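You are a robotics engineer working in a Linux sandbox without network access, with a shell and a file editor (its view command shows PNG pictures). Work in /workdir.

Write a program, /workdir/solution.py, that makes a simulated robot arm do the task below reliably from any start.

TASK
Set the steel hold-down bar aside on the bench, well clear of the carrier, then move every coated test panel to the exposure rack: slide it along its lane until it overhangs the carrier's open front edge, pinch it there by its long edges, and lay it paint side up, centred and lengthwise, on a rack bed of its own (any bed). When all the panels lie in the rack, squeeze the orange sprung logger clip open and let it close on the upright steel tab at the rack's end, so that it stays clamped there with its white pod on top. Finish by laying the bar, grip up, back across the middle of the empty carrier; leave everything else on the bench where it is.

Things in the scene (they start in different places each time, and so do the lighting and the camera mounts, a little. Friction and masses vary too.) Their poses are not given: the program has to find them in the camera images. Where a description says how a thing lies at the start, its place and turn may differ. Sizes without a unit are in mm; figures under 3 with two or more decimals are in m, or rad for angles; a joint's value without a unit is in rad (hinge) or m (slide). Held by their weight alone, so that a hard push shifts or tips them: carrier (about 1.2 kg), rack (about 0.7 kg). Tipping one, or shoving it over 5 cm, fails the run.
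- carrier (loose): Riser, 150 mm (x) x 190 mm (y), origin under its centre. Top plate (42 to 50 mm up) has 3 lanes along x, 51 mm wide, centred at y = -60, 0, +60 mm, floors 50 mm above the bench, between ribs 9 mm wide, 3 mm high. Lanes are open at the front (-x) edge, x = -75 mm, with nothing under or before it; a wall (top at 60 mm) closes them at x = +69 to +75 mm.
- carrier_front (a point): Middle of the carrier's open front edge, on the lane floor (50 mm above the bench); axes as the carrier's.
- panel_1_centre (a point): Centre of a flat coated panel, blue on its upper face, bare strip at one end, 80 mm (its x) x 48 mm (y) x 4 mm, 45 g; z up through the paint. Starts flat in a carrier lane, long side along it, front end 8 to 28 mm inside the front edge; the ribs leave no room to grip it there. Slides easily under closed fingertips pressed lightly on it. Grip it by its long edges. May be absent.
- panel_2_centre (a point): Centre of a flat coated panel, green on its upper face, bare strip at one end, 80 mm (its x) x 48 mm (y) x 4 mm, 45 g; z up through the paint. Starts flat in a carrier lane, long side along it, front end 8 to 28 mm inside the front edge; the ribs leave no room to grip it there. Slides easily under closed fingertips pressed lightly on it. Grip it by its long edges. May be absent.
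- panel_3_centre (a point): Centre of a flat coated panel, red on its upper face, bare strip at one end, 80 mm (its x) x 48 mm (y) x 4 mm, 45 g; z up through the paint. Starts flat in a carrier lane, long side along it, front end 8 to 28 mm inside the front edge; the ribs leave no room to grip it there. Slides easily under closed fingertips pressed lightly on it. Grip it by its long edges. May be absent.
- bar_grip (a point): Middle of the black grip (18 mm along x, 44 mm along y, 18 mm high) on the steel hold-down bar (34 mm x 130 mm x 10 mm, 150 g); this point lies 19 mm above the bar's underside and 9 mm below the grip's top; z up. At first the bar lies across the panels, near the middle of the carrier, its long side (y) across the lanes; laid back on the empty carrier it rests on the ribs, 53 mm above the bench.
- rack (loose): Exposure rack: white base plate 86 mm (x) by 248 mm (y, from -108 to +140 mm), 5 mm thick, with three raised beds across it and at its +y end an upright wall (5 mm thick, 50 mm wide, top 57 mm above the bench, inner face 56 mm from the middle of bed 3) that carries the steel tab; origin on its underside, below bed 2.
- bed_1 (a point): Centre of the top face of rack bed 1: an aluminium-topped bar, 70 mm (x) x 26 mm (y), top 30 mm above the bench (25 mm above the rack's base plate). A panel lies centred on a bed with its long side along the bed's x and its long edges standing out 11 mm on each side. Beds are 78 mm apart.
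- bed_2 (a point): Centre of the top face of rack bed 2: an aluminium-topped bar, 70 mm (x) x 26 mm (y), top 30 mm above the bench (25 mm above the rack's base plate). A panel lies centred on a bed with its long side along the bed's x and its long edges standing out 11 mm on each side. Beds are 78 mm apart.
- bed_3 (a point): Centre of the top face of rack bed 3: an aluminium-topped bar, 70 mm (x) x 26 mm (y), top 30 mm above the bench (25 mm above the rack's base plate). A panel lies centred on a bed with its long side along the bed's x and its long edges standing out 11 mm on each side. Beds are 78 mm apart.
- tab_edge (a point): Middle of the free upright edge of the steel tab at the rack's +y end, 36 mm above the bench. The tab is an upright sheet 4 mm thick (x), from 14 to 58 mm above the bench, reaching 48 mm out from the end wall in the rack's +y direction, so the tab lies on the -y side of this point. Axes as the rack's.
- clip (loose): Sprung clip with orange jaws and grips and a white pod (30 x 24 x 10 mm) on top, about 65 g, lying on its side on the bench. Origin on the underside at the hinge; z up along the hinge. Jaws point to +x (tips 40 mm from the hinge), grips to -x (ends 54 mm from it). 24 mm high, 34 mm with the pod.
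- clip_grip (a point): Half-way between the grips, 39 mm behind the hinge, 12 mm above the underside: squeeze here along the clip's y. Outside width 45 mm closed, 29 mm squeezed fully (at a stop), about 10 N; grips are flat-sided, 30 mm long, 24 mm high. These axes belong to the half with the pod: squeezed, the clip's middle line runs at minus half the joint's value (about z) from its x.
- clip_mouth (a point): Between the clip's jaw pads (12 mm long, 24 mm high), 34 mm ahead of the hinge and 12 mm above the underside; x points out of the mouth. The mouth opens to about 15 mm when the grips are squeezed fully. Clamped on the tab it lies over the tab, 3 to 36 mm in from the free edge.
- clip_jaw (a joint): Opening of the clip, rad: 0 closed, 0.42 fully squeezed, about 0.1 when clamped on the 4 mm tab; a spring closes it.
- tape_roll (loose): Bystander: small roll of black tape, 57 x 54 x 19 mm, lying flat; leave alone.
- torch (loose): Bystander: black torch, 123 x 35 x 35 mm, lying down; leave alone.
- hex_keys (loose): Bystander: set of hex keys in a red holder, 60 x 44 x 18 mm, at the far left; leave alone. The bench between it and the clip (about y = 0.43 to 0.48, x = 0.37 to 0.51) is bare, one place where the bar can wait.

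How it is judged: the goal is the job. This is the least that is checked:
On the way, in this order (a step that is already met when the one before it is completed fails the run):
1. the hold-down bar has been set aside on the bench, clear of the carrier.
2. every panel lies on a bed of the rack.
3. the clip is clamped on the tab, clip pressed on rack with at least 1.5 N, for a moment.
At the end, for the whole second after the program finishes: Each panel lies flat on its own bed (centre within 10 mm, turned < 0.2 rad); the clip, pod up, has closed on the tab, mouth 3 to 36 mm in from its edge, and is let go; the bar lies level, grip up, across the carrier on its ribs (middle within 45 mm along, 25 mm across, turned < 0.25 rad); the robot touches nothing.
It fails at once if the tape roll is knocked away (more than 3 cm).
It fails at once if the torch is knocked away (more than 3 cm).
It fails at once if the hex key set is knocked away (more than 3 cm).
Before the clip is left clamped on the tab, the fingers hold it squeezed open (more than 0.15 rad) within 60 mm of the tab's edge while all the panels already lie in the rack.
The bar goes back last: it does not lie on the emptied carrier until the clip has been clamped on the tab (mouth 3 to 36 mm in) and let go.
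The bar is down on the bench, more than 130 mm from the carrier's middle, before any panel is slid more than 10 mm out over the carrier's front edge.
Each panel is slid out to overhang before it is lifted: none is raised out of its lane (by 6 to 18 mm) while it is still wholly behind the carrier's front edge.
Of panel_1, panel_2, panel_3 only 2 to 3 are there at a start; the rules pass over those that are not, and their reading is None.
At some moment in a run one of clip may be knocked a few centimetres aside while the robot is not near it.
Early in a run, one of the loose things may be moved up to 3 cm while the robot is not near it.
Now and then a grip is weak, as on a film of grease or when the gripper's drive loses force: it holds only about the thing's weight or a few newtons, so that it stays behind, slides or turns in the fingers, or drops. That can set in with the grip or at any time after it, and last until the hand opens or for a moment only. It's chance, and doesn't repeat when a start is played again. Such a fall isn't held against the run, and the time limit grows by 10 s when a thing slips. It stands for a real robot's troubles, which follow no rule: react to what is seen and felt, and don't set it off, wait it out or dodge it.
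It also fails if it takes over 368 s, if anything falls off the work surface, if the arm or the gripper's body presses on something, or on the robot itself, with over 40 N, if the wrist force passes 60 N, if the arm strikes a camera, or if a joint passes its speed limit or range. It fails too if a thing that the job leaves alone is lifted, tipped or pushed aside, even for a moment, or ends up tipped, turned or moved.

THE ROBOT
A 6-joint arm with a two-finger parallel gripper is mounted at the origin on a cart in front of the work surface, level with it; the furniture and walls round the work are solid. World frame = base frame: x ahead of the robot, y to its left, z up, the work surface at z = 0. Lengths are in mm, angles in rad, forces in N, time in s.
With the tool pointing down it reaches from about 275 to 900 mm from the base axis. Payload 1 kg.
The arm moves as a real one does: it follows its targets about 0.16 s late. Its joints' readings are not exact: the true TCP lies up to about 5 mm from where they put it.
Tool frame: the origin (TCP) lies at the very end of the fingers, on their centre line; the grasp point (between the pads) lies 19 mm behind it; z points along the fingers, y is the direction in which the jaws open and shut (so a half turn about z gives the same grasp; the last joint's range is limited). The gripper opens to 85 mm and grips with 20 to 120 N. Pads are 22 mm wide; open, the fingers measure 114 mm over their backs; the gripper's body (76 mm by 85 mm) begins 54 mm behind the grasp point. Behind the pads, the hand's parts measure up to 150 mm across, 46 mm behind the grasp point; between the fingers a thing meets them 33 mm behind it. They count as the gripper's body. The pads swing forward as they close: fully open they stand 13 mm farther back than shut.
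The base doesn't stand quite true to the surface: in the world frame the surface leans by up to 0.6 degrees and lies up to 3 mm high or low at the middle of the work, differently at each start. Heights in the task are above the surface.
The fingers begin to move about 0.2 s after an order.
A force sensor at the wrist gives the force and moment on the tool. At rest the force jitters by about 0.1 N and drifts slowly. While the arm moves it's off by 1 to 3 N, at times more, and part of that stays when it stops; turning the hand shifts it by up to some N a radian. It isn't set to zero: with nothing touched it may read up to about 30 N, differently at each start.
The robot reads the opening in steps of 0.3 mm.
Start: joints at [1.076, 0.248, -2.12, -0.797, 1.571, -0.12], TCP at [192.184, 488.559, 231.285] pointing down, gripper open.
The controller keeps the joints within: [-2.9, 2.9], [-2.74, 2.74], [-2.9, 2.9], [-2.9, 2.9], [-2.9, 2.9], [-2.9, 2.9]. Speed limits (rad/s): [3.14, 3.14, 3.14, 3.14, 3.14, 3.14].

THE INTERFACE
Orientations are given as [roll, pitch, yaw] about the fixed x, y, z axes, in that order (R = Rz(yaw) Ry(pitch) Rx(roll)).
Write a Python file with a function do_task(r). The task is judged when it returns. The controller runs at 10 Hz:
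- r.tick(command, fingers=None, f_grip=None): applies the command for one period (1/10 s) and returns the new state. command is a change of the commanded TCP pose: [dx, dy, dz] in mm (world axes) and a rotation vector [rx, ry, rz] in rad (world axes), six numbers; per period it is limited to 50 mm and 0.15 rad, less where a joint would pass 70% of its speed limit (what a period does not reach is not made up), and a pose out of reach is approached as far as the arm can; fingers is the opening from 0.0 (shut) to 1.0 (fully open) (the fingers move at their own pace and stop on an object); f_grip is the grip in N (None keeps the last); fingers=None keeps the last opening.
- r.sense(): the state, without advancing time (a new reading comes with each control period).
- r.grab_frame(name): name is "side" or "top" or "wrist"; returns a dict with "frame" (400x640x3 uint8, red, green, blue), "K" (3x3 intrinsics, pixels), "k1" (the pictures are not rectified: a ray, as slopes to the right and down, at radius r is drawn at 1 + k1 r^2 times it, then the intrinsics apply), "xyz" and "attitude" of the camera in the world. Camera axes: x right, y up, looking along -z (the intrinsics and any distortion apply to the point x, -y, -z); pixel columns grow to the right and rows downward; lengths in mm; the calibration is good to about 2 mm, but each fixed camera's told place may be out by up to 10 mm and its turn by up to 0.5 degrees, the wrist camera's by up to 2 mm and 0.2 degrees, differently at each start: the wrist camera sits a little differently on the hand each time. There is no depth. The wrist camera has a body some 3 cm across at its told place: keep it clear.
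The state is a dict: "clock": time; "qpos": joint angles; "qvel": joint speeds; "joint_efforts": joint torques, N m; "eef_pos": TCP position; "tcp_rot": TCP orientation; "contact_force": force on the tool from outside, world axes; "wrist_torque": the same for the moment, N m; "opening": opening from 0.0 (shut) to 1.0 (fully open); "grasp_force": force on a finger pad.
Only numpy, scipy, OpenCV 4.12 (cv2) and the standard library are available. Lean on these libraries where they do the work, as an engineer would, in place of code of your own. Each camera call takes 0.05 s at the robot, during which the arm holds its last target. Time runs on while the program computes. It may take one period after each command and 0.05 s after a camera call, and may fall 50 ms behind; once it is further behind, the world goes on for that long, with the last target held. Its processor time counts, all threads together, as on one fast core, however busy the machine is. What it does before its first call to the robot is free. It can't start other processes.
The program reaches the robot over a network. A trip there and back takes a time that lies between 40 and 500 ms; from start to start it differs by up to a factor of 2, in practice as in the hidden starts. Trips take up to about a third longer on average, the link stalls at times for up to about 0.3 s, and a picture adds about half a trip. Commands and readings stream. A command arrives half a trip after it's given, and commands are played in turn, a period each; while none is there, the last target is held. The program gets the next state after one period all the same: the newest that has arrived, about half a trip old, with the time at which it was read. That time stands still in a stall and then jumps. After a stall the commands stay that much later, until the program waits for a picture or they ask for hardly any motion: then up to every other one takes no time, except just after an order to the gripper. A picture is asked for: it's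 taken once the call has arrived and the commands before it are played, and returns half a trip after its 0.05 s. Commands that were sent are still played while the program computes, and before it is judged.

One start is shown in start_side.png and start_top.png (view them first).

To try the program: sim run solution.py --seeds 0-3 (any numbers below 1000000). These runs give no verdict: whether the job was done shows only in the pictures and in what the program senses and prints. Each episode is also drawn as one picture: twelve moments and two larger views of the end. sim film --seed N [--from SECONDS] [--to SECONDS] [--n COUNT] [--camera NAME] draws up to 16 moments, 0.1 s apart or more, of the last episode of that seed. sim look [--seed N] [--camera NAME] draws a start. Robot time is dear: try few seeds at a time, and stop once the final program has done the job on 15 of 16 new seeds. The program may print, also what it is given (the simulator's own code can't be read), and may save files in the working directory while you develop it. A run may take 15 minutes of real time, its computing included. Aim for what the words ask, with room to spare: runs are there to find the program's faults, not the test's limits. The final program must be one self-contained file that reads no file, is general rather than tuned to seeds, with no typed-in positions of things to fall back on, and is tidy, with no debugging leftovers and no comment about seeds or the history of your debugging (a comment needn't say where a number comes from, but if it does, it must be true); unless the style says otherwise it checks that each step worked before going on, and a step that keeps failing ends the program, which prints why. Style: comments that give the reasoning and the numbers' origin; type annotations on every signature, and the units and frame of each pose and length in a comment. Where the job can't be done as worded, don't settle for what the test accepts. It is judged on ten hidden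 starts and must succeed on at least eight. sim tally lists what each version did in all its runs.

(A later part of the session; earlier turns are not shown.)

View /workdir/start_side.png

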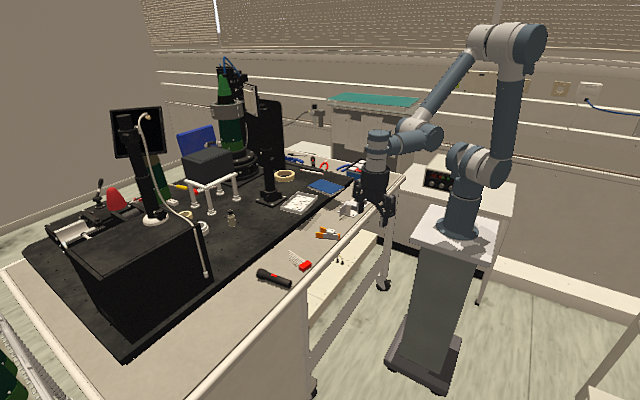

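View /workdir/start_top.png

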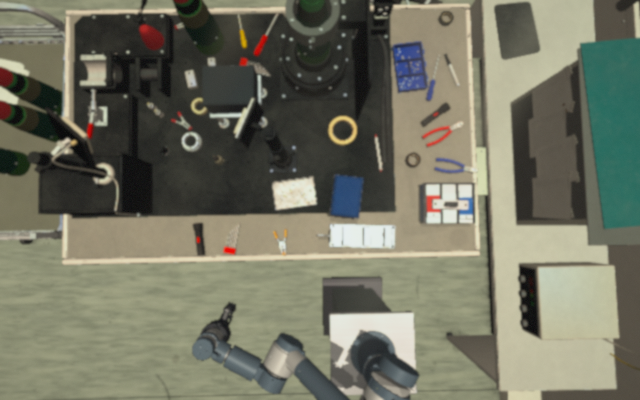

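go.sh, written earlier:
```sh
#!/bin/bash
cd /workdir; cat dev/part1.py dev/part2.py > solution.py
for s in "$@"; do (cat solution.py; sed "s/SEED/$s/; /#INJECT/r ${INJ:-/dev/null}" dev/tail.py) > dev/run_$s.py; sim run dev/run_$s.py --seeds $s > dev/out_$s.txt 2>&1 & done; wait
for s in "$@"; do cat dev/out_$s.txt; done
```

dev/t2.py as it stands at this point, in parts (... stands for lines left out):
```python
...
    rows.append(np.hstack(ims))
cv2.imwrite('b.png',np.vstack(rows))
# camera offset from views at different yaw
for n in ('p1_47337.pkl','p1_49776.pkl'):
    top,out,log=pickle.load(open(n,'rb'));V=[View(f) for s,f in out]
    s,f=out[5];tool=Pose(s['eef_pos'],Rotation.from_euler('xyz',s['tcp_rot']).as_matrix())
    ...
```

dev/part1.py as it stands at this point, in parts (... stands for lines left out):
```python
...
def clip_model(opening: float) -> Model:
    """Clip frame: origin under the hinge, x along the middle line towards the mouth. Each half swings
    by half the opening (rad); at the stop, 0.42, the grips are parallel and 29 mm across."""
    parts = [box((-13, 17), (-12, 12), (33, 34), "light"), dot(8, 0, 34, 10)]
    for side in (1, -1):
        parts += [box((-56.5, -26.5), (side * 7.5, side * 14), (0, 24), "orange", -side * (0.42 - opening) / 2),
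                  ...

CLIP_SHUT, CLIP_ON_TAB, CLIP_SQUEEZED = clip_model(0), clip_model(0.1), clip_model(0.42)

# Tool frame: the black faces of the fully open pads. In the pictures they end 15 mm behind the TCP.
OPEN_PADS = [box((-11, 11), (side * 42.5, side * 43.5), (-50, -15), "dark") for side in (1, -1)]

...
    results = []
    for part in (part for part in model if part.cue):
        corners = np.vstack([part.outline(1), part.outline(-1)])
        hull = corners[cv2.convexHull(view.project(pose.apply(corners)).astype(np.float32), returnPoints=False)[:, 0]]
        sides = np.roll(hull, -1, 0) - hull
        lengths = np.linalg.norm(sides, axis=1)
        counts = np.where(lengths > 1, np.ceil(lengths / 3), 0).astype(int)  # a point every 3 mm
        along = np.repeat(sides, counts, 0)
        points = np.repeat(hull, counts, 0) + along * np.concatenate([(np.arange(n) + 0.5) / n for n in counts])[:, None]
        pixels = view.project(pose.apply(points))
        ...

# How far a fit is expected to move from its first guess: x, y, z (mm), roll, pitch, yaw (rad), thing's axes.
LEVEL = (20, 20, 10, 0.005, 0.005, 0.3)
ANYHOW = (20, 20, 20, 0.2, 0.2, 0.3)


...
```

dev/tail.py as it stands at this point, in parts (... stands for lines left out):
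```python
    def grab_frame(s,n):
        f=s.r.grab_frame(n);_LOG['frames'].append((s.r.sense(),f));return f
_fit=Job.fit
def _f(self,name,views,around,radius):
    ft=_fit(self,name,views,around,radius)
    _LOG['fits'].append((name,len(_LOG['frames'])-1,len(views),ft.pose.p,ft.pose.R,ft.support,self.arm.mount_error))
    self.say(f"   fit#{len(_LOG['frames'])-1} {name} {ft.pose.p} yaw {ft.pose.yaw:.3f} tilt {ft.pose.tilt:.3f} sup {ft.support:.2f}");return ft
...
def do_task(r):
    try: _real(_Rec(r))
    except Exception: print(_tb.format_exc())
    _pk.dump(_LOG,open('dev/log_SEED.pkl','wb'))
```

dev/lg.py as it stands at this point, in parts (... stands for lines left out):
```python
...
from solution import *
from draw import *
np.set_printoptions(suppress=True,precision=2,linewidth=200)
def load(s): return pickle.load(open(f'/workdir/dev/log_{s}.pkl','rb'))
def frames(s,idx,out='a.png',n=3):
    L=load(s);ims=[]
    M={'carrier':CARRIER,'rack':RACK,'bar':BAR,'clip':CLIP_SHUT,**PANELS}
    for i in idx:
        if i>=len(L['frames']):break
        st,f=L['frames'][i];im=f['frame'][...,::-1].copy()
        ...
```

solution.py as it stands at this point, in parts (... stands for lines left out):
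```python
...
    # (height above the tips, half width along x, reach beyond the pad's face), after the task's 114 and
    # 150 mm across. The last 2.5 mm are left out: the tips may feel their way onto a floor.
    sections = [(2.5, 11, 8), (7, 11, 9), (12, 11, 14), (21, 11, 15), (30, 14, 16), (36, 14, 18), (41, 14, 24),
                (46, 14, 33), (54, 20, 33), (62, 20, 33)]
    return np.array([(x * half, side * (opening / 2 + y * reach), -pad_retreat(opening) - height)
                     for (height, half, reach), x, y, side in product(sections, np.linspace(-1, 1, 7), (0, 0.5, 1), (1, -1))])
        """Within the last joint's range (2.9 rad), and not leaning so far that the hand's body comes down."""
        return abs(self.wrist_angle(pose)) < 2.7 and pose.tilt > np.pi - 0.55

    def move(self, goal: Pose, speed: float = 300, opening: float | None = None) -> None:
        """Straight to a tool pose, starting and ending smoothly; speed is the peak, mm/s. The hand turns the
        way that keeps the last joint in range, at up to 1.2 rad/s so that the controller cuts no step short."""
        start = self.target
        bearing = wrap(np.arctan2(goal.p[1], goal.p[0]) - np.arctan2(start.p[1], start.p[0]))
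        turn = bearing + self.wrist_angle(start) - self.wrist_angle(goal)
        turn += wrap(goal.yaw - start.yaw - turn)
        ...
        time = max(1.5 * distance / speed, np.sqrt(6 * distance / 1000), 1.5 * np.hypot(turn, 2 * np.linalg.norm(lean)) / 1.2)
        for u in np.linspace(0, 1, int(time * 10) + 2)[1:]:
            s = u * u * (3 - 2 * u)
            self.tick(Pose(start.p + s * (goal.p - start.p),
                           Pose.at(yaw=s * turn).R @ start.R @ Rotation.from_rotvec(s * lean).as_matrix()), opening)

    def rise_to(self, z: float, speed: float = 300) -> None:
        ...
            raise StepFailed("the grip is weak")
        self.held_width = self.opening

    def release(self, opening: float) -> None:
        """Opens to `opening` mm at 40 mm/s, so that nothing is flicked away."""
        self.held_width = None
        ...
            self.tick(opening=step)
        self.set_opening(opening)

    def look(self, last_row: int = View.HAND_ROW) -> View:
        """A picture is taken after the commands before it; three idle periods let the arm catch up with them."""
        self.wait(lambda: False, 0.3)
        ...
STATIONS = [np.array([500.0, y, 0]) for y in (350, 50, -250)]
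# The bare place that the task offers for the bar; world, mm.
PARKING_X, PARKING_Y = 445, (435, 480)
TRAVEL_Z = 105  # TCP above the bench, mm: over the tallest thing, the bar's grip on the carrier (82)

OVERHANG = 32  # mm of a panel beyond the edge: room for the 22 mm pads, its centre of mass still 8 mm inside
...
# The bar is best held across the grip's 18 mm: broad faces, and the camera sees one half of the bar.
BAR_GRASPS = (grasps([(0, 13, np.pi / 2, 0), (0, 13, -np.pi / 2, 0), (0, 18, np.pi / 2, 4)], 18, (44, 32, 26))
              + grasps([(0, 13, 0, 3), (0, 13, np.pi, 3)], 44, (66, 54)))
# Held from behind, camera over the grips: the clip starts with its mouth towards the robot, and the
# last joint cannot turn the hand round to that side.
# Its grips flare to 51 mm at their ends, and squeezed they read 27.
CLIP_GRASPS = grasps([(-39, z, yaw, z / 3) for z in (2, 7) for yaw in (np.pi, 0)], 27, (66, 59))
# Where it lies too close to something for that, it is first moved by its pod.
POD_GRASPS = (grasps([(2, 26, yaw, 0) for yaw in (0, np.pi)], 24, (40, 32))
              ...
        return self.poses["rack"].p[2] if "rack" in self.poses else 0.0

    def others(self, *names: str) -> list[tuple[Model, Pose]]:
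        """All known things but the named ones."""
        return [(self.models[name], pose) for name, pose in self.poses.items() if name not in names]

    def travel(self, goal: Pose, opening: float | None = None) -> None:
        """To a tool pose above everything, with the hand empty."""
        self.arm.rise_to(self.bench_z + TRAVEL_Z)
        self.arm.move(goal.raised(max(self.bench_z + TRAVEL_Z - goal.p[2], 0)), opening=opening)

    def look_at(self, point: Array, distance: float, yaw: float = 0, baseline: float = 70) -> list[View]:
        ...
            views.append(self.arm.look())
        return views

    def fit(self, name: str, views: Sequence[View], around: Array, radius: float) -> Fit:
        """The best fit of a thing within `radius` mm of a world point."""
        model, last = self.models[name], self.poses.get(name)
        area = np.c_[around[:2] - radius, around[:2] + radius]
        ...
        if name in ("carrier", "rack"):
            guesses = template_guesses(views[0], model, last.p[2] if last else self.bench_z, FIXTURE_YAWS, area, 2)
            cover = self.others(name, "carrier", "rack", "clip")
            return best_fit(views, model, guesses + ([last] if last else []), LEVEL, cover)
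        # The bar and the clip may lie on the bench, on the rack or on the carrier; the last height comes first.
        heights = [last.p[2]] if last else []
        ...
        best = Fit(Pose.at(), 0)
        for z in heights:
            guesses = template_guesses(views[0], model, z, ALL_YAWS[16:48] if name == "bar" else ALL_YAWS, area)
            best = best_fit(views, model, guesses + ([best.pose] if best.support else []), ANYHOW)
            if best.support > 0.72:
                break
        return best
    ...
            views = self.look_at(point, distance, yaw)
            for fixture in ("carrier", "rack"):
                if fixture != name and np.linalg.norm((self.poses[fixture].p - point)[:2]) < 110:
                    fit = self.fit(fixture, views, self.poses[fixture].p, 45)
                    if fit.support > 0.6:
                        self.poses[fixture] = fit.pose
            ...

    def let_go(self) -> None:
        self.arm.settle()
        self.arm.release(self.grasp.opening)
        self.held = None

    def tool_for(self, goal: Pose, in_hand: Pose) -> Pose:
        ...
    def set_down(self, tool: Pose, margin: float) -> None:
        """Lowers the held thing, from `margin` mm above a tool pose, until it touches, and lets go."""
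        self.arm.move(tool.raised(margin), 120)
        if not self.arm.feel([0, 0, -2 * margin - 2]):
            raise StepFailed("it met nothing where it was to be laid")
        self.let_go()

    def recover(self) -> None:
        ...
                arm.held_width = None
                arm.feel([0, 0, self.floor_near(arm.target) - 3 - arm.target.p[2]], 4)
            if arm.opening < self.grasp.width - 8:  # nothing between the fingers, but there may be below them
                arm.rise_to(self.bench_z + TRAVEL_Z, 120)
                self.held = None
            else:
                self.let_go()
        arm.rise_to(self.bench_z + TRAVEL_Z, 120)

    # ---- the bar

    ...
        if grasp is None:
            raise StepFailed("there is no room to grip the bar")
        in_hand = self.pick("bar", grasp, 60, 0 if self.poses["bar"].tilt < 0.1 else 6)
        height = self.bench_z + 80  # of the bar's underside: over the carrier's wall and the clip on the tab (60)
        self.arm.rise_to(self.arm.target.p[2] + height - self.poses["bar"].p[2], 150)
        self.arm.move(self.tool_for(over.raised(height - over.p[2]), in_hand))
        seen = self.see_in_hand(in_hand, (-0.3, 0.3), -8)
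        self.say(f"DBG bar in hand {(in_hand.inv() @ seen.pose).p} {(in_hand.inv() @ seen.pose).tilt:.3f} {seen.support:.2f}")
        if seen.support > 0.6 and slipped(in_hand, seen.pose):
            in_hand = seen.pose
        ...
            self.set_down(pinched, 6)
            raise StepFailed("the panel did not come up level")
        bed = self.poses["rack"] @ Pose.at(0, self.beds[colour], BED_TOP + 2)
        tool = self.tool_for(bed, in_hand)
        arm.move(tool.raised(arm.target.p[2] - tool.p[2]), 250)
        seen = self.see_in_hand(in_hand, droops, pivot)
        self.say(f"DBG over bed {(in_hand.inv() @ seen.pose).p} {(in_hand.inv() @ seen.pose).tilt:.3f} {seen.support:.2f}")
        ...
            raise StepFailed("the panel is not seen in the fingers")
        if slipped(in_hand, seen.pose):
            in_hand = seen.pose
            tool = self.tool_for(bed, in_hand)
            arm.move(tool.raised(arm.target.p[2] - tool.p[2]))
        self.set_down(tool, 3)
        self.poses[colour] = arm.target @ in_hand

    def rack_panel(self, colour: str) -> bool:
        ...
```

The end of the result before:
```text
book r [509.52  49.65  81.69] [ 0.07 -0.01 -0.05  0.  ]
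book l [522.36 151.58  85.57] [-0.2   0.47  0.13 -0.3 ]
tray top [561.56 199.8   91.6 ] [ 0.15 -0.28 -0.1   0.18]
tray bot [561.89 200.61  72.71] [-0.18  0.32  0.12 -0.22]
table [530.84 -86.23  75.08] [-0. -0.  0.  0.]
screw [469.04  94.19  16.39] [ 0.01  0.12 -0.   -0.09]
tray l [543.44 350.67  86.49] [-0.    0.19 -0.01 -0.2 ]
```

```bash
cd /workdir/dev; cat > ed.py <<'E'
class Ed:
    def __init__(s,f): s.f=f;s.s=open(f).read()
    def rep(s,a,b):
        assert s.s.count(a)==1,(s.s.count(a),a)
        s.s=s.s.replace(a,b)
    def between(s,a,b,new):
        i=s.s.index(a);j=s.s.index(b,i);s.s=s.s[:i]+new+s.s[j:]
    def save(s): open(s.f,'w').write(s.s)
E
cat > t4.py <<'E'
from lg import *
import solution as S
D=[]
for n in ('q8','q23','q26'):
    out=pickle.load(open(n+'.pkl','rb'));D.append([View(out[i][1]) for i in (2,3)])
for n in ('p1_47337.pkl','p1_49776.pkl'):
    top,out,log=pickle.load(open(n,'rb'));D.append([View(out[i][1]) for i in (1,2)])
def mk(q):
    parts=[box((q[0]-15,q[0]+15),(-12+q[7],12-q[7]),(q[8]-1,q[8]),"light"),dot(q[1],0,q[8],10)]
    for side in (1,-1):
        parts+=[box((q[2],q[3]),(side*q[4],side*q[5]),(0,24),"orange",-side*q[6]),box((36.5,40),(0,side*6),(0,24),"orange"),box((-26, 28), (0, side * 9), (0, 24))]
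    return parts
q=np.array([2,8,-56.5,-26.5,7.5,14,.21,0,34.]);P=[]
for V in D:
    g=template_guesses(V[1],CLIP_SHUT,0,ALL_YAWS,np.array([[350,560],[100,520]]))
    f=best_fit(V,CLIP_SHUT,g,LEVEL);P.append(f.pose);print(f.pose.p,f.support)
def score(q):
    m=mk(q);return np.mean([refine(V,m,p.level(),LEVEL).support for V,p in zip(D,P)])
st=np.array([.7,.7,.7,.7,.5,.5,.015,.5,1]);b=score(q);print(b)
for it in range(3):
    for i in range(len(q)):
        for sg in (1,-1):
            t=q.copy();t[i]+=sg*st[i];c=score(t)
            if c>b+.002:b,q=c,t;break
    print(q,b)
m=mk(q);ims=[]
for V,p in zip(D,P):
    f=refine(V,m,p.level(),ANYHOW);print(f.pose.p,f.pose.R[2,:2],f.support);ims.append(draw(S,V[1],[(m,f.pose)],4,crop=400))
cv2.imwrite('a.png',sheet(ims,2))
E
python3 t4.py
```

View /workdir/dev/a.png

```text
[450.04 241.13  -3.95] 0.7236842105263158
[446.15 274.25   0.25] 0.6928104575163399
[432.66 319.04  -4.9 ] 0.740983606557377
[411.58 272.84  -3.19] 0.7245901639344262
[408.52 217.57  -1.31] 0.7080536912751678
0.6948887109637372
[  2.     8.   -55.8  -26.5    7.5   14.     0.21   0.    33.  ] 0.7355686411181435
[  2.     7.3  -55.8  -26.5    7.5   14.     0.21   0.    33.  ] 0.7383879782708077
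[  2.     7.3  -55.8  -26.5    7.5   14.     0.21   0.    33.  ] 0.7383879782708077
[450.41 240.66  -2.75] [-0.01  0.02] 0.7380952380952381
[446.71 274.27   1.77] [-0.02  0.  ] 0.7485207100591716
[433.26 319.22  -3.98] [-0.02 -0.  ] 0.7002967359050445
[412.15 273.07  -3.34] [-0.03 -0.01] 0.7454545454545455
[409.12 217.57  -1.01] [-0.01 -0.  ] 0.75
```

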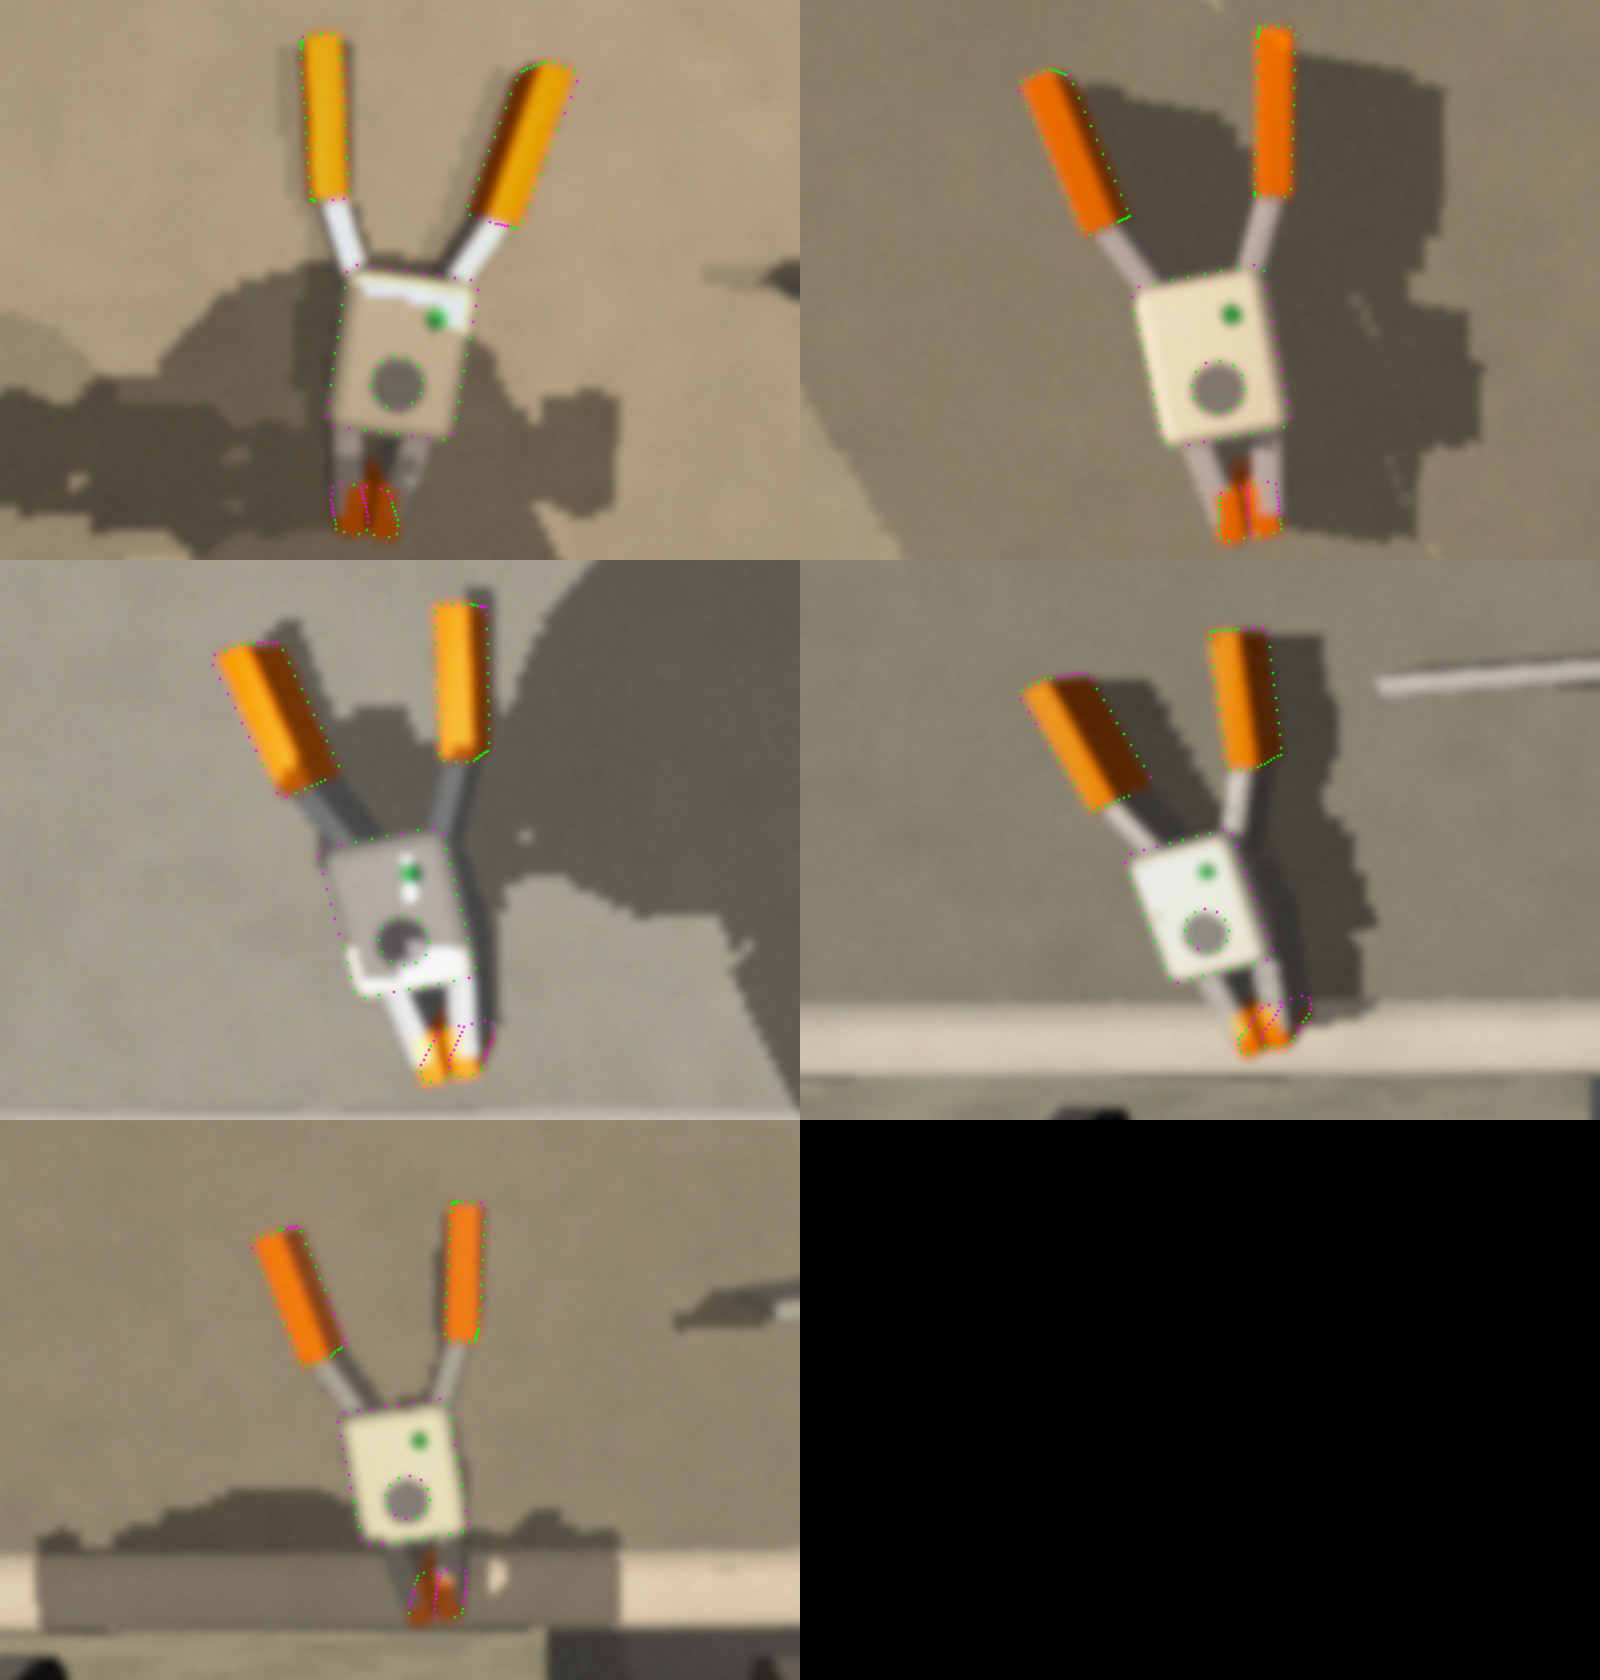

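```bash
cd /workdir/dev; python3 - <<'E'
from ed import Ed
e=Ed('part1.py')
e.between("    parts = [box((-13, 17)","    return parts",'''    parts = [box((-13, 17), (-12, 12), (32, 33), "light"), dot(7.5, 0, 33, 10)]
    for side in (1, -1):
        parts += [box((-56, -26.5), (side * 7.5, side * 14), (0, 24), "orange", -side * (0.42 - opening) / 2),
                  box((-26, 40), (0, side * 9), (0, 23))]
    parts.append(box((36.5, 40), (-6 - 20 * opening, 6 + 20 * opening), (23, 24), "orange"))  # the jaws' tips
''')
e.between("        hull = corners[cv2","        along = np",'''        drawn = view.project(pose.apply(corners)).astype(np.float32)
        order = cv2.convexHull(drawn, returnPoints=False)[:, 0]
        hull, sides = corners[order], corners[np.roll(order, -1)] - corners[order]
        lengths = np.linalg.norm(drawn[np.roll(order, -1)] - drawn[order], axis=1).clip(0, 600)
        counts = np.where(lengths > 1, np.ceil(lengths / 3.5), 0).astype(int)  # a point every 3.5 px
        if not counts.any():
            counts[0] = 1
''')
e.rep("ANYHOW = (20, 20, 20, 0.2, 0.2, 0.3)","SAME_HEIGHT = (20, 20, 0.05, 0.001, 0.001, 0.3)\nANYHOW = (20, 20, 8, 0.15, 0.15, 0.3)")
e.rep('''# Tool frame: the black faces''','''# World frame: the fixed furniture behind the work, triangulated from wrist pictures. A black slab on feet,
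# a notebook that sticks out over its edge, and a tray.
FURNITURE = [box((527, 900), (-88, 900), (0, 71)), box((504, 680), (42, 155), (62, 83)),
             box((541, 680), (195, 355), (62, 90))]

# Tool frame: the black faces''')
e.save()
e=Ed('part2.py')
e.rep("(46, 14, 33), (54, 20, 33), (62, 20, 33)]","(46, 14, 33), (54, 20, 33), (62, 20, 33), (73, 38, 12)]")
e.rep('''    def move(self, goal: Pose, speed: float = 300, opening: float | None = None) -> None:
        """Straight to a tool pose, starting and ending smoothly; speed is the peak, mm/s. The hand turns the
        way that keeps the last joint in range, at up to 1.2 rad/s so that the controller cuts no step short."""
        start = self.target
''','''    def move(self, goal: Pose, speed: float = 300, opening: float | None = None, bow: bool = False) -> None:
        """To a tool pose, starting and ending smoothly; speed is the peak, mm/s. The hand turns the way that
        keeps the last joint in range, at up to 1.2 rad/s so that the controller cuts no step short.
        The path is straight, or with `bow` curves round the corner at the lesser x, away from the furniture."""
        start = self.target
        corner = (start.p + goal.p) / 2
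        if bow:
            corner[:2] = min(start.p[0], goal.p[0]), np.interp(0.2, [0, 1], [p[1] for p in sorted(
                (start.p, goal.p), key=lambda p: -p[0])])
''')
e.rep('''            self.tick(Pose(start.p + s * (goal.p - start.p),
''','''            self.tick(Pose((1 - s) ** 2 * start.p + 2 * s * (1 - s) * corner + s ** 2 * goal.p,
''')
e.between("    def release(self","    def look(self",'''    def release(self, opening: float, sprung_to: float = 0) -> None:
        """Opens to `opening` mm at 40 mm/s, so that nothing is flicked away. A sprung thing cannot follow
        such steps and would drop, so up to its own width `sprung_to` (mm) they go at 6 mm/s."""
        self.held_width = None
        start = self.opening
        for step in (*np.arange(start, sprung_to, 0.6), *np.arange(max(start, sprung_to), opening, 4)):
            self.tick(opening=step)
        self.set_opening(opening)

''')
e.rep('''        """All known things but the named ones."""
        return [(self.models[name], pose) for name, pose in self.poses.items() if name not in names]''','''        """The furniture and all known things but the named ones."""
        return [(FURNITURE, Pose.at())] + [(self.models[name], pose) for name, pose in self.poses.items() if name not in names]''')
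e.rep("    def fit(self, name: str, views: Sequence[View], around: Array, radius: float) -> Fit:\n        \"\"\"The best fit of a thing within `radius` mm of a world point.\"\"\"","    def fit(self, name: str, views: Sequence[View], around: Array, radius: float, freedom: Sequence[float] = LEVEL) -> Fit:\n        \"\"\"The best fit of a thing within `radius` mm of a world point. `freedom` is for the carrier and the rack.\"\"\"")
e.rep("return best_fit(views, model, guesses + ([last] if last else []), LEVEL, cover)","return best_fit(views, model, guesses + ([last.level()] if last else []), freedom, cover)")
e.rep("fit = self.fit(fixture, views, self.poses[fixture].p, 45)","fit = self.fit(fixture, views, self.poses[fixture].p, 45, SAME_HEIGHT)")
e.rep('''            best = best_fit(views, model, guesses + ([best.pose] if best.support else []), ANYHOW)
            if best.support > 0.72:''','''            for shape in (model, CLIP_ON_TAB) if name == "clip" else (model,):
                fit = best_fit(views, shape, guesses + ([last] if last else []), ANYHOW)
                if fit.support > best.support and fit.pose.p[2] > self.bench_z - 15:
                    best = fit
            if best.support > 0.68:''')
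e.rep('''        self.arm.release(self.grasp.opening)
''','''        if self.held == "clip" and self.grasp.width == CLIP_SQUEEZED_WIDTH:
            self.arm.release(56, sprung_to=47)  # no wider: the slab's edge can be close behind the tab
        else:
            self.arm.release(self.grasp.opening)
''')
e.rep("for yaw in (np.pi, 0)], 27, (66, 59))","for yaw in (np.pi, 0)], CLIP_SQUEEZED_WIDTH, (66, 59))")
e.rep("# Held from behind,","CLIP_SQUEEZED_WIDTH = 27\n# Held from behind,")
e.rep('''        if not self.arm.feel([0, 0, -2 * margin - 2]):
            raise StepFailed("it met nothing where it was to be laid")
''','''        if not self.arm.feel([0, 0, -2 * margin - 1]):  # it is down all the same, but gives way in a weak grip
            self.say("no touch felt")
''')
e.rep('''        height = self.bench_z + 80  # of the bar's underside: over the carrier's wall and the clip on the tab (60)
''','''        height = self.bench_z + 97  # of the bar's underside: its ends swing over the notebook
''')
e.rep("in_hand))\n        seen = self.see_in_hand(in_hand, (-0.3","in_hand), bow=True)\n        seen = self.see_in_hand(in_hand, (-0.3")
e.between("        tool = self.tool_for(bed, in_hand)\n        arm.move","        self.poses[colour] = arm.target @ in_hand",'''        # The notebook may hang over a bed's far end: the panel comes down in front of it and goes in low.
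        short = Pose.at(-max(bed.p[0] + 40 + 18 - NOTEBOOK_X, 0) / bed.R[0, 0])
        tool = self.tool_for(bed @ short, in_hand)
        arm.move(tool.raised(arm.target.p[2] - tool.p[2]), 250, bow=True)
        seen = self.see_in_hand(in_hand, droops, pivot)
        self.say(f"DBG over bed {(in_hand.inv() @ seen.pose).p} {(in_hand.inv() @ seen.pose).tilt:.3f} {seen.support:.2f}")
        if seen.support < 0.6:
            raise StepFailed("the panel is not seen in the fingers")
        if slipped(in_hand, seen.pose):
            in_hand = seen.pose
            tool = self.tool_for(bed @ short, in_hand)
            arm.move(tool.raised(arm.target.p[2] - tool.p[2]))
        if short.p[0]:
            arm.move(tool.raised(12), 150)
        tool = self.tool_for(bed, in_hand)
        arm.move(tool.raised(12), 150)
        self.set_down(tool, 3.5)
''')
e.rep("        arm.rise_to(self.bench_z + TRAVEL_Z, 120)\n\n    # ---- the bar","        arm.rise_to(self.bench_z + TRAVEL_Z, 120)\n\n    # ---- the bar")
e.rep("        self.arm.rise_to(self.bench_z + TRAVEL_Z)\n","        if self.arm.target.p[2] < self.bench_z + TRAVEL_Z - 30:  # a brisk start makes the hand sway by 2 or 3 mm\n            self.arm.move(self.arm.target.raised(3), 15)\n        self.arm.rise_to(self.bench_z + TRAVEL_Z)\n")
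e.rep("TRAVEL_Z = 105  # TCP above the bench, mm: over the tallest thing, the bar's grip on the carrier (82)","TRAVEL_Z = 108  # TCP above the bench, mm: over the tray (90) and the bar's grip on the carrier (82)")
e.save()
e=Ed('part1.py')
e.rep("FURNITURE = [box((527, 900), (-88, 900), (0, 71)), box((504, 680)","NOTEBOOK_X = 504\nFURNITURE = [box((527, 900), (-88, 900), (0, 71)), box((NOTEBOOK_X, 680)")
e.save()
e=Ed('tail.py')
e.rep("def _f(self,name,views,around,radius):\n    ft=_fit(self,name,views,around,radius)","def _f(self,name,views,*a):\n    ft=_fit(self,name,views,*a)")
e.rep("    _pk.dump(_LOG,open('dev/log_SEED.pkl','wb'))","    fr=_LOG.pop('frames');_LOG['n']=len(fr)\n    for k in range(0,len(fr),60): _pk.dump(fr[k:k+60],open(f'dev/log_SEED_{k}.pkl','wb'))\n    _pk.dump(_LOG,open('dev/log_SEED.pkl','wb'))")
e.save()
e=Ed('lg.py')
e.rep("def load(s): return pickle.load(open(f'/workdir/dev/log_{s}.pkl','rb'))","""def load(s):
    L=pickle.load(open(f'/workdir/dev/log_{s}.pkl','rb'));L['frames']=sum((pickle.load(open(f'/workdir/dev/log_{s}_{k}.pkl','rb')) for k in range(0,L['n'],60)),[]);return L
def ticks(s,a,b):
    for c,f,s in load(s)['ticks']:
        if a<s['clock']<b: print(round(s['clock'],2),c[:3],f and round(f*85,1),s['eef_pos'],round(s['opening']*85,1),round(s['grasp_force'],1),s['contact_force'])""")
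e.save()
E
./go.sh 4 2 | grep -v "fit#.*\(carrier\|rack\)"
```

```text
seed 4: ran (285.18 s, 34.86 s of it while the program computed)
  peaks (forces smoothed over 0.04 s; joint_speed as a share of its limit): {'wrist_N': 8.38, 'joint_speed': 0.43}
  printed:
       9.6 s     fit#3 clip [411.85 302.57  -6.03] yaw -2.521 tilt 0.005 sup 0.89
      15.6 s     fit#5 bar [ 528.82 -234.96   54.16] yaw -0.254 tilt 0.012 sup 0.77
      25.6 s  DBG bar in hand [ 0.56  1.18 -2.08] 0.022 0.80
      26.3 s  DBG park 379.0 520.0 [445.  449.5   0. ]
      34.5 s     fit#9 bar [444.77 450.9   -0.86] yaw -1.571 tilt 0.010 sup 0.83
      34.5 s  bar aside: done
      46.8 s     fit#16 red [ 526.27 -176.26   53.32] yaw -0.269 tilt 0.076 sup 0.94
      46.8 s  DBG red bed [ 121.59 -239.43   20.57] -0.192 0.078 carrier [-18.49  60.07  52.83] -0.004 0.077
      52.2 s  DBG touch dz 0.18
      56.1 s  DBG slide [6.4, 6.5, 6.5, 5.8, 6.2, 7.5, 7.5, 7.6, 7.6, 7.5, 7.5, 7.0, 7.1, 7.1, 7.5, 7.4, 7.3]
      61.0 s     fit#18 red [ 480.12 -164.29   54.2 ] yaw -0.267 tilt 0.025 sup 0.97
      61.0 s  DBG red bed [  74.65 -231.02   21.38] -0.191 0.024 carrier [-66.09  59.56  53.66] -0.003 0.025
      64.9 s  red panel onto the rack: the grip is weak
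      69.8 s     fit#20 red [ 480.14 -164.23   53.95] yaw -0.268 tilt 0.020 sup 0.95
      69.8 s  DBG red bed [  74.67 -230.96   21.13] -0.191 0.019 carrier [-66.1   59.63  53.41] -0.003 0.020
      74.8 s  DBG lifted [0.1  0.17 0.97] 0.003 0.90
      77.2 s  DBG over bed [0.04 0.25 0.05] 0.042 0.88
      88.0 s     fit#24 red [424.38  72.29  33.11] yaw -0.074 tilt 0.020 sup 0.92
      88.0 s  DBG red bed [1.06 0.61 0.28] 0.003 0.021 carrier [-181.71  273.38   32.58] 0.190 0.021
      88.0 s  red panel onto the rack: done
      92.3 s     fit#26 green [ 518.87 -236.43   53.9 ] yaw -0.262 tilt 0.036 sup 0.93
      92.3 s  DBG green bed [ 119.08 -221.9    21.04] -0.185 0.036 carrier [-9.54  0.03 53.36] 0.003 0.035
      97.8 s  DBG touch dz 0.19
     102.2 s  DBG slide [6.3, 6.3, 6.3, 6.1, 5.1, 7.3, 7.3, 7.2, 7.2, 7.4, 7.1, 7.2, 7.4, 7.0, 7.4, 7.4, 7.2, 7.0, 7.0, 7.2]
     107.0 s     fit#28 green [ 465.   -220.33   53.76] yaw -0.260 tilt 0.037 sup 0.95
     107.0 s  DBG green bed [  64.13 -210.01   20.9 ] -0.183 0.037 carrier [-65.8    1.5   53.18] 0.005 0.037
     112.1 s  DBG lifted [-0.25  0.28  0.3 ] 0.014 0.88
     114.1 s  DBG over bed [-0.26  0.14  0.03] 0.030 0.91
     124.7 s     fit#32 green [417.9   -5.75  34.05] yaw -0.085 tilt 0.013 sup 0.92
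     124.7 s  DBG green bed [ 1.22 -0.27  1.21] -0.007 0.013 carrier [-167.43  196.26   33.44] 0.180 0.012
     124.7 s  green panel onto the rack: done
     131.4 s     fit#36 clip [413.53 304.45   0.15] yaw -2.521 tilt 0.021 sup 0.72
     131.4 s  DBG clip [413.53 304.45   0.15] -2.521 0.021 depth -22.4 -54.1 11.4
     158.5 s     fit#42 clip [440.25 279.02  26.16] yaw -1.633 tilt 0.019 sup 0.65
     158.5 s  DBG clip [440.25 279.02  26.16] -1.633 0.019 depth 13.1 2.1 37.9
     158.5 s  clip onto the tab: done
     163.1 s     fit#44 bar [444.77 450.96  -0.88] yaw 1.570 tilt 0.012 sup 0.85
     172.2 s  DBG bar in hand [0.23 1.62 4.56] 0.163 0.59
     182.4 s     fit#47 bar [ 527.88 -239.38   52.92] yaw -0.262 tilt 0.013 sup 0.42
     185.3 s     fit#48 bar [ 481.96 -408.56   31.28] yaw -1.562 tilt 0.290 sup 0.54
     189.5 s     fit#50 bar [ 491.59 -444.16   23.51] yaw -1.560 tilt 0.445 sup 0.28
     193.7 s     fit#51 bar [545.32 267.15   0.46] yaw 0.019 tilt 0.237 sup 0.41
     196.9 s     fit#52 bar [545.33 194.59  29.53] yaw 0.049 tilt 0.273 sup 0.41
     196.9 s  bar back: cannot find the bar
     203.8 s     fit#54 bar [ 491.59 -444.15   23.38] yaw -1.559 tilt 0.445 sup 0.27
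     206.7 s     fit#55 bar [ 481.45 -410.94   27.28] yaw -1.568 tilt 0.276 sup 0.54
     211.0 s     fit#57 bar [ 485.18 -406.19   60.26] yaw 1.583 tilt 0.610 sup 0.30
     215.2 s     fit#58 bar [545.13 255.74  -0.93] yaw 0.015 tilt 0.217 sup 0.42
     218.6 s     fit#59 bar [545.96 193.36  27.82] yaw 0.040 tilt 0.282 sup 0.41
     218.6 s  bar back: cannot find the bar
     225.6 s     fit#61 bar [ 485.44 -406.17   59.83] yaw 1.581 tilt 0.612 sup 0.30
     228.4 s     fit#62 bar [ 482.38 -412.08   24.6 ] yaw -1.570 tilt 0.276 sup 0.52
     232.7 s     fit#64 bar [ 486.14 -413.32   57.41] yaw -1.559 tilt 0.617 sup 0.30
     236.9 s     fit#65 bar [ 538.31 -152.6    85.5 ] yaw 1.251 tilt 0.218 sup 0.40
     240.1 s     fit#66 bar [546.04 190.02  23.97] yaw 0.030 tilt 0.253 sup 0.41
     240.1 s  bar back: cannot find the bar
     246.9 s     fit#68 bar [ 444.94 -445.29   23.15] yaw -1.555 tilt 0.432 sup 0.29
     249.7 s     fit#69 bar [ 482.46 -412.38   24.08] yaw -1.570 tilt 0.277 sup 0.53
     253.9 s     fit#71 bar [ 485.84 -413.4    57.66] yaw -1.549 tilt 0.615 sup 0.30
     258.1 s     fit#72 bar [543.84 246.02  17.38] yaw 0.023 tilt 0.239 sup 0.42
     261.4 s     fit#73 bar [543.86 205.16  48.55] yaw 0.022 tilt 0.247 sup 0.43
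     261.4 s  bar back: cannot find the bar
     268.1 s     fit#75 bar [ 444.54 -445.18   23.54] yaw 1.586 tilt 0.422 sup 0.30
     270.8 s     fit#76 bar [ 482.04 -412.25   24.33] yaw -1.569 tilt 0.273 sup 0.54
     275.1 s     fit#78 bar [ 451.81 -415.83   -7.23] yaw 1.580 tilt 0.326 sup 0.30
     279.3 s     fit#79 bar [545.38 266.78  -3.98] yaw 0.018 tilt 0.224 sup 0.41
     282.7 s     fit#80 bar [559.16 203.6   28.23] yaw -0.003 tilt 0.136 sup 0.34
     282.7 s  bar back: cannot find the bar
     282.7 s  giving up: bar back: it keeps failing
seed 4 drawn, picture: /workdir/pics/film_11_4.png
1 run
seed 2: ran (110.1 s, 5.2 s of it while the program computed)
  peaks (forces smoothed over 0.04 s; joint_speed as a share of its limit): {'wrist_N': 14.19, 'joint_speed': 0.39}
  printed:
      10.2 s     fit#3 clip [411.56 273.34  -7.4 ] yaw -2.904 tilt 0.017 sup 0.94
      16.4 s     fit#5 bar [ 472.32 -237.09   46.48] yaw -0.297 tilt 0.033 sup 0.81
      22.0 s  bar aside: the grip is weak
      28.8 s     fit#7 bar [ 471.81 -236.9    46.44] yaw -0.300 tilt 0.034 sup 0.82
      34.5 s  bar aside: the grip is weak
      41.2 s     fit#9 bar [ 471.33 -236.97   46.62] yaw -0.302 tilt 0.033 sup 0.83
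      51.6 s  DBG bar in hand [ 0.71  0.95 -3.17] 0.008 0.76
      52.5 s  DBG park 365.0 564.0 [445.  464.5   0. ]
      64.8 s     fit#13 bar [444.64 464.3   -2.03] yaw 1.571 tilt 0.007 sup 0.89
      71.1 s  DBG bar in hand [ 0.65  1.08 -4.29] 0.022 0.76
      72.0 s  DBG park 365.0 564.0 [445.  464.5   0. ]
      81.0 s     fit#17 bar [446.17 464.58  -2.01] yaw 1.566 tilt 0.007 sup 0.90
      87.3 s  DBG bar in hand [ 0.65  1.01 -4.47] 0.021 0.76
      88.2 s  DBG park 365.0 564.0 [445.  464.5   0. ]
      96.9 s     fit#21 bar [446.   464.67  -1.94] yaw 1.565 tilt 0.007 sup 0.88
     103.1 s  DBG bar in hand [ 0.65  0.85 -4.51] 0.014 0.79
     104.0 s  DBG park 365.0 564.0 [445.  464.5   0. ]
     108.4 s  giving up: bar aside: it keeps failing
seed 2 drawn, picture: /workdir/pics/film_12_2.png
1 run
```

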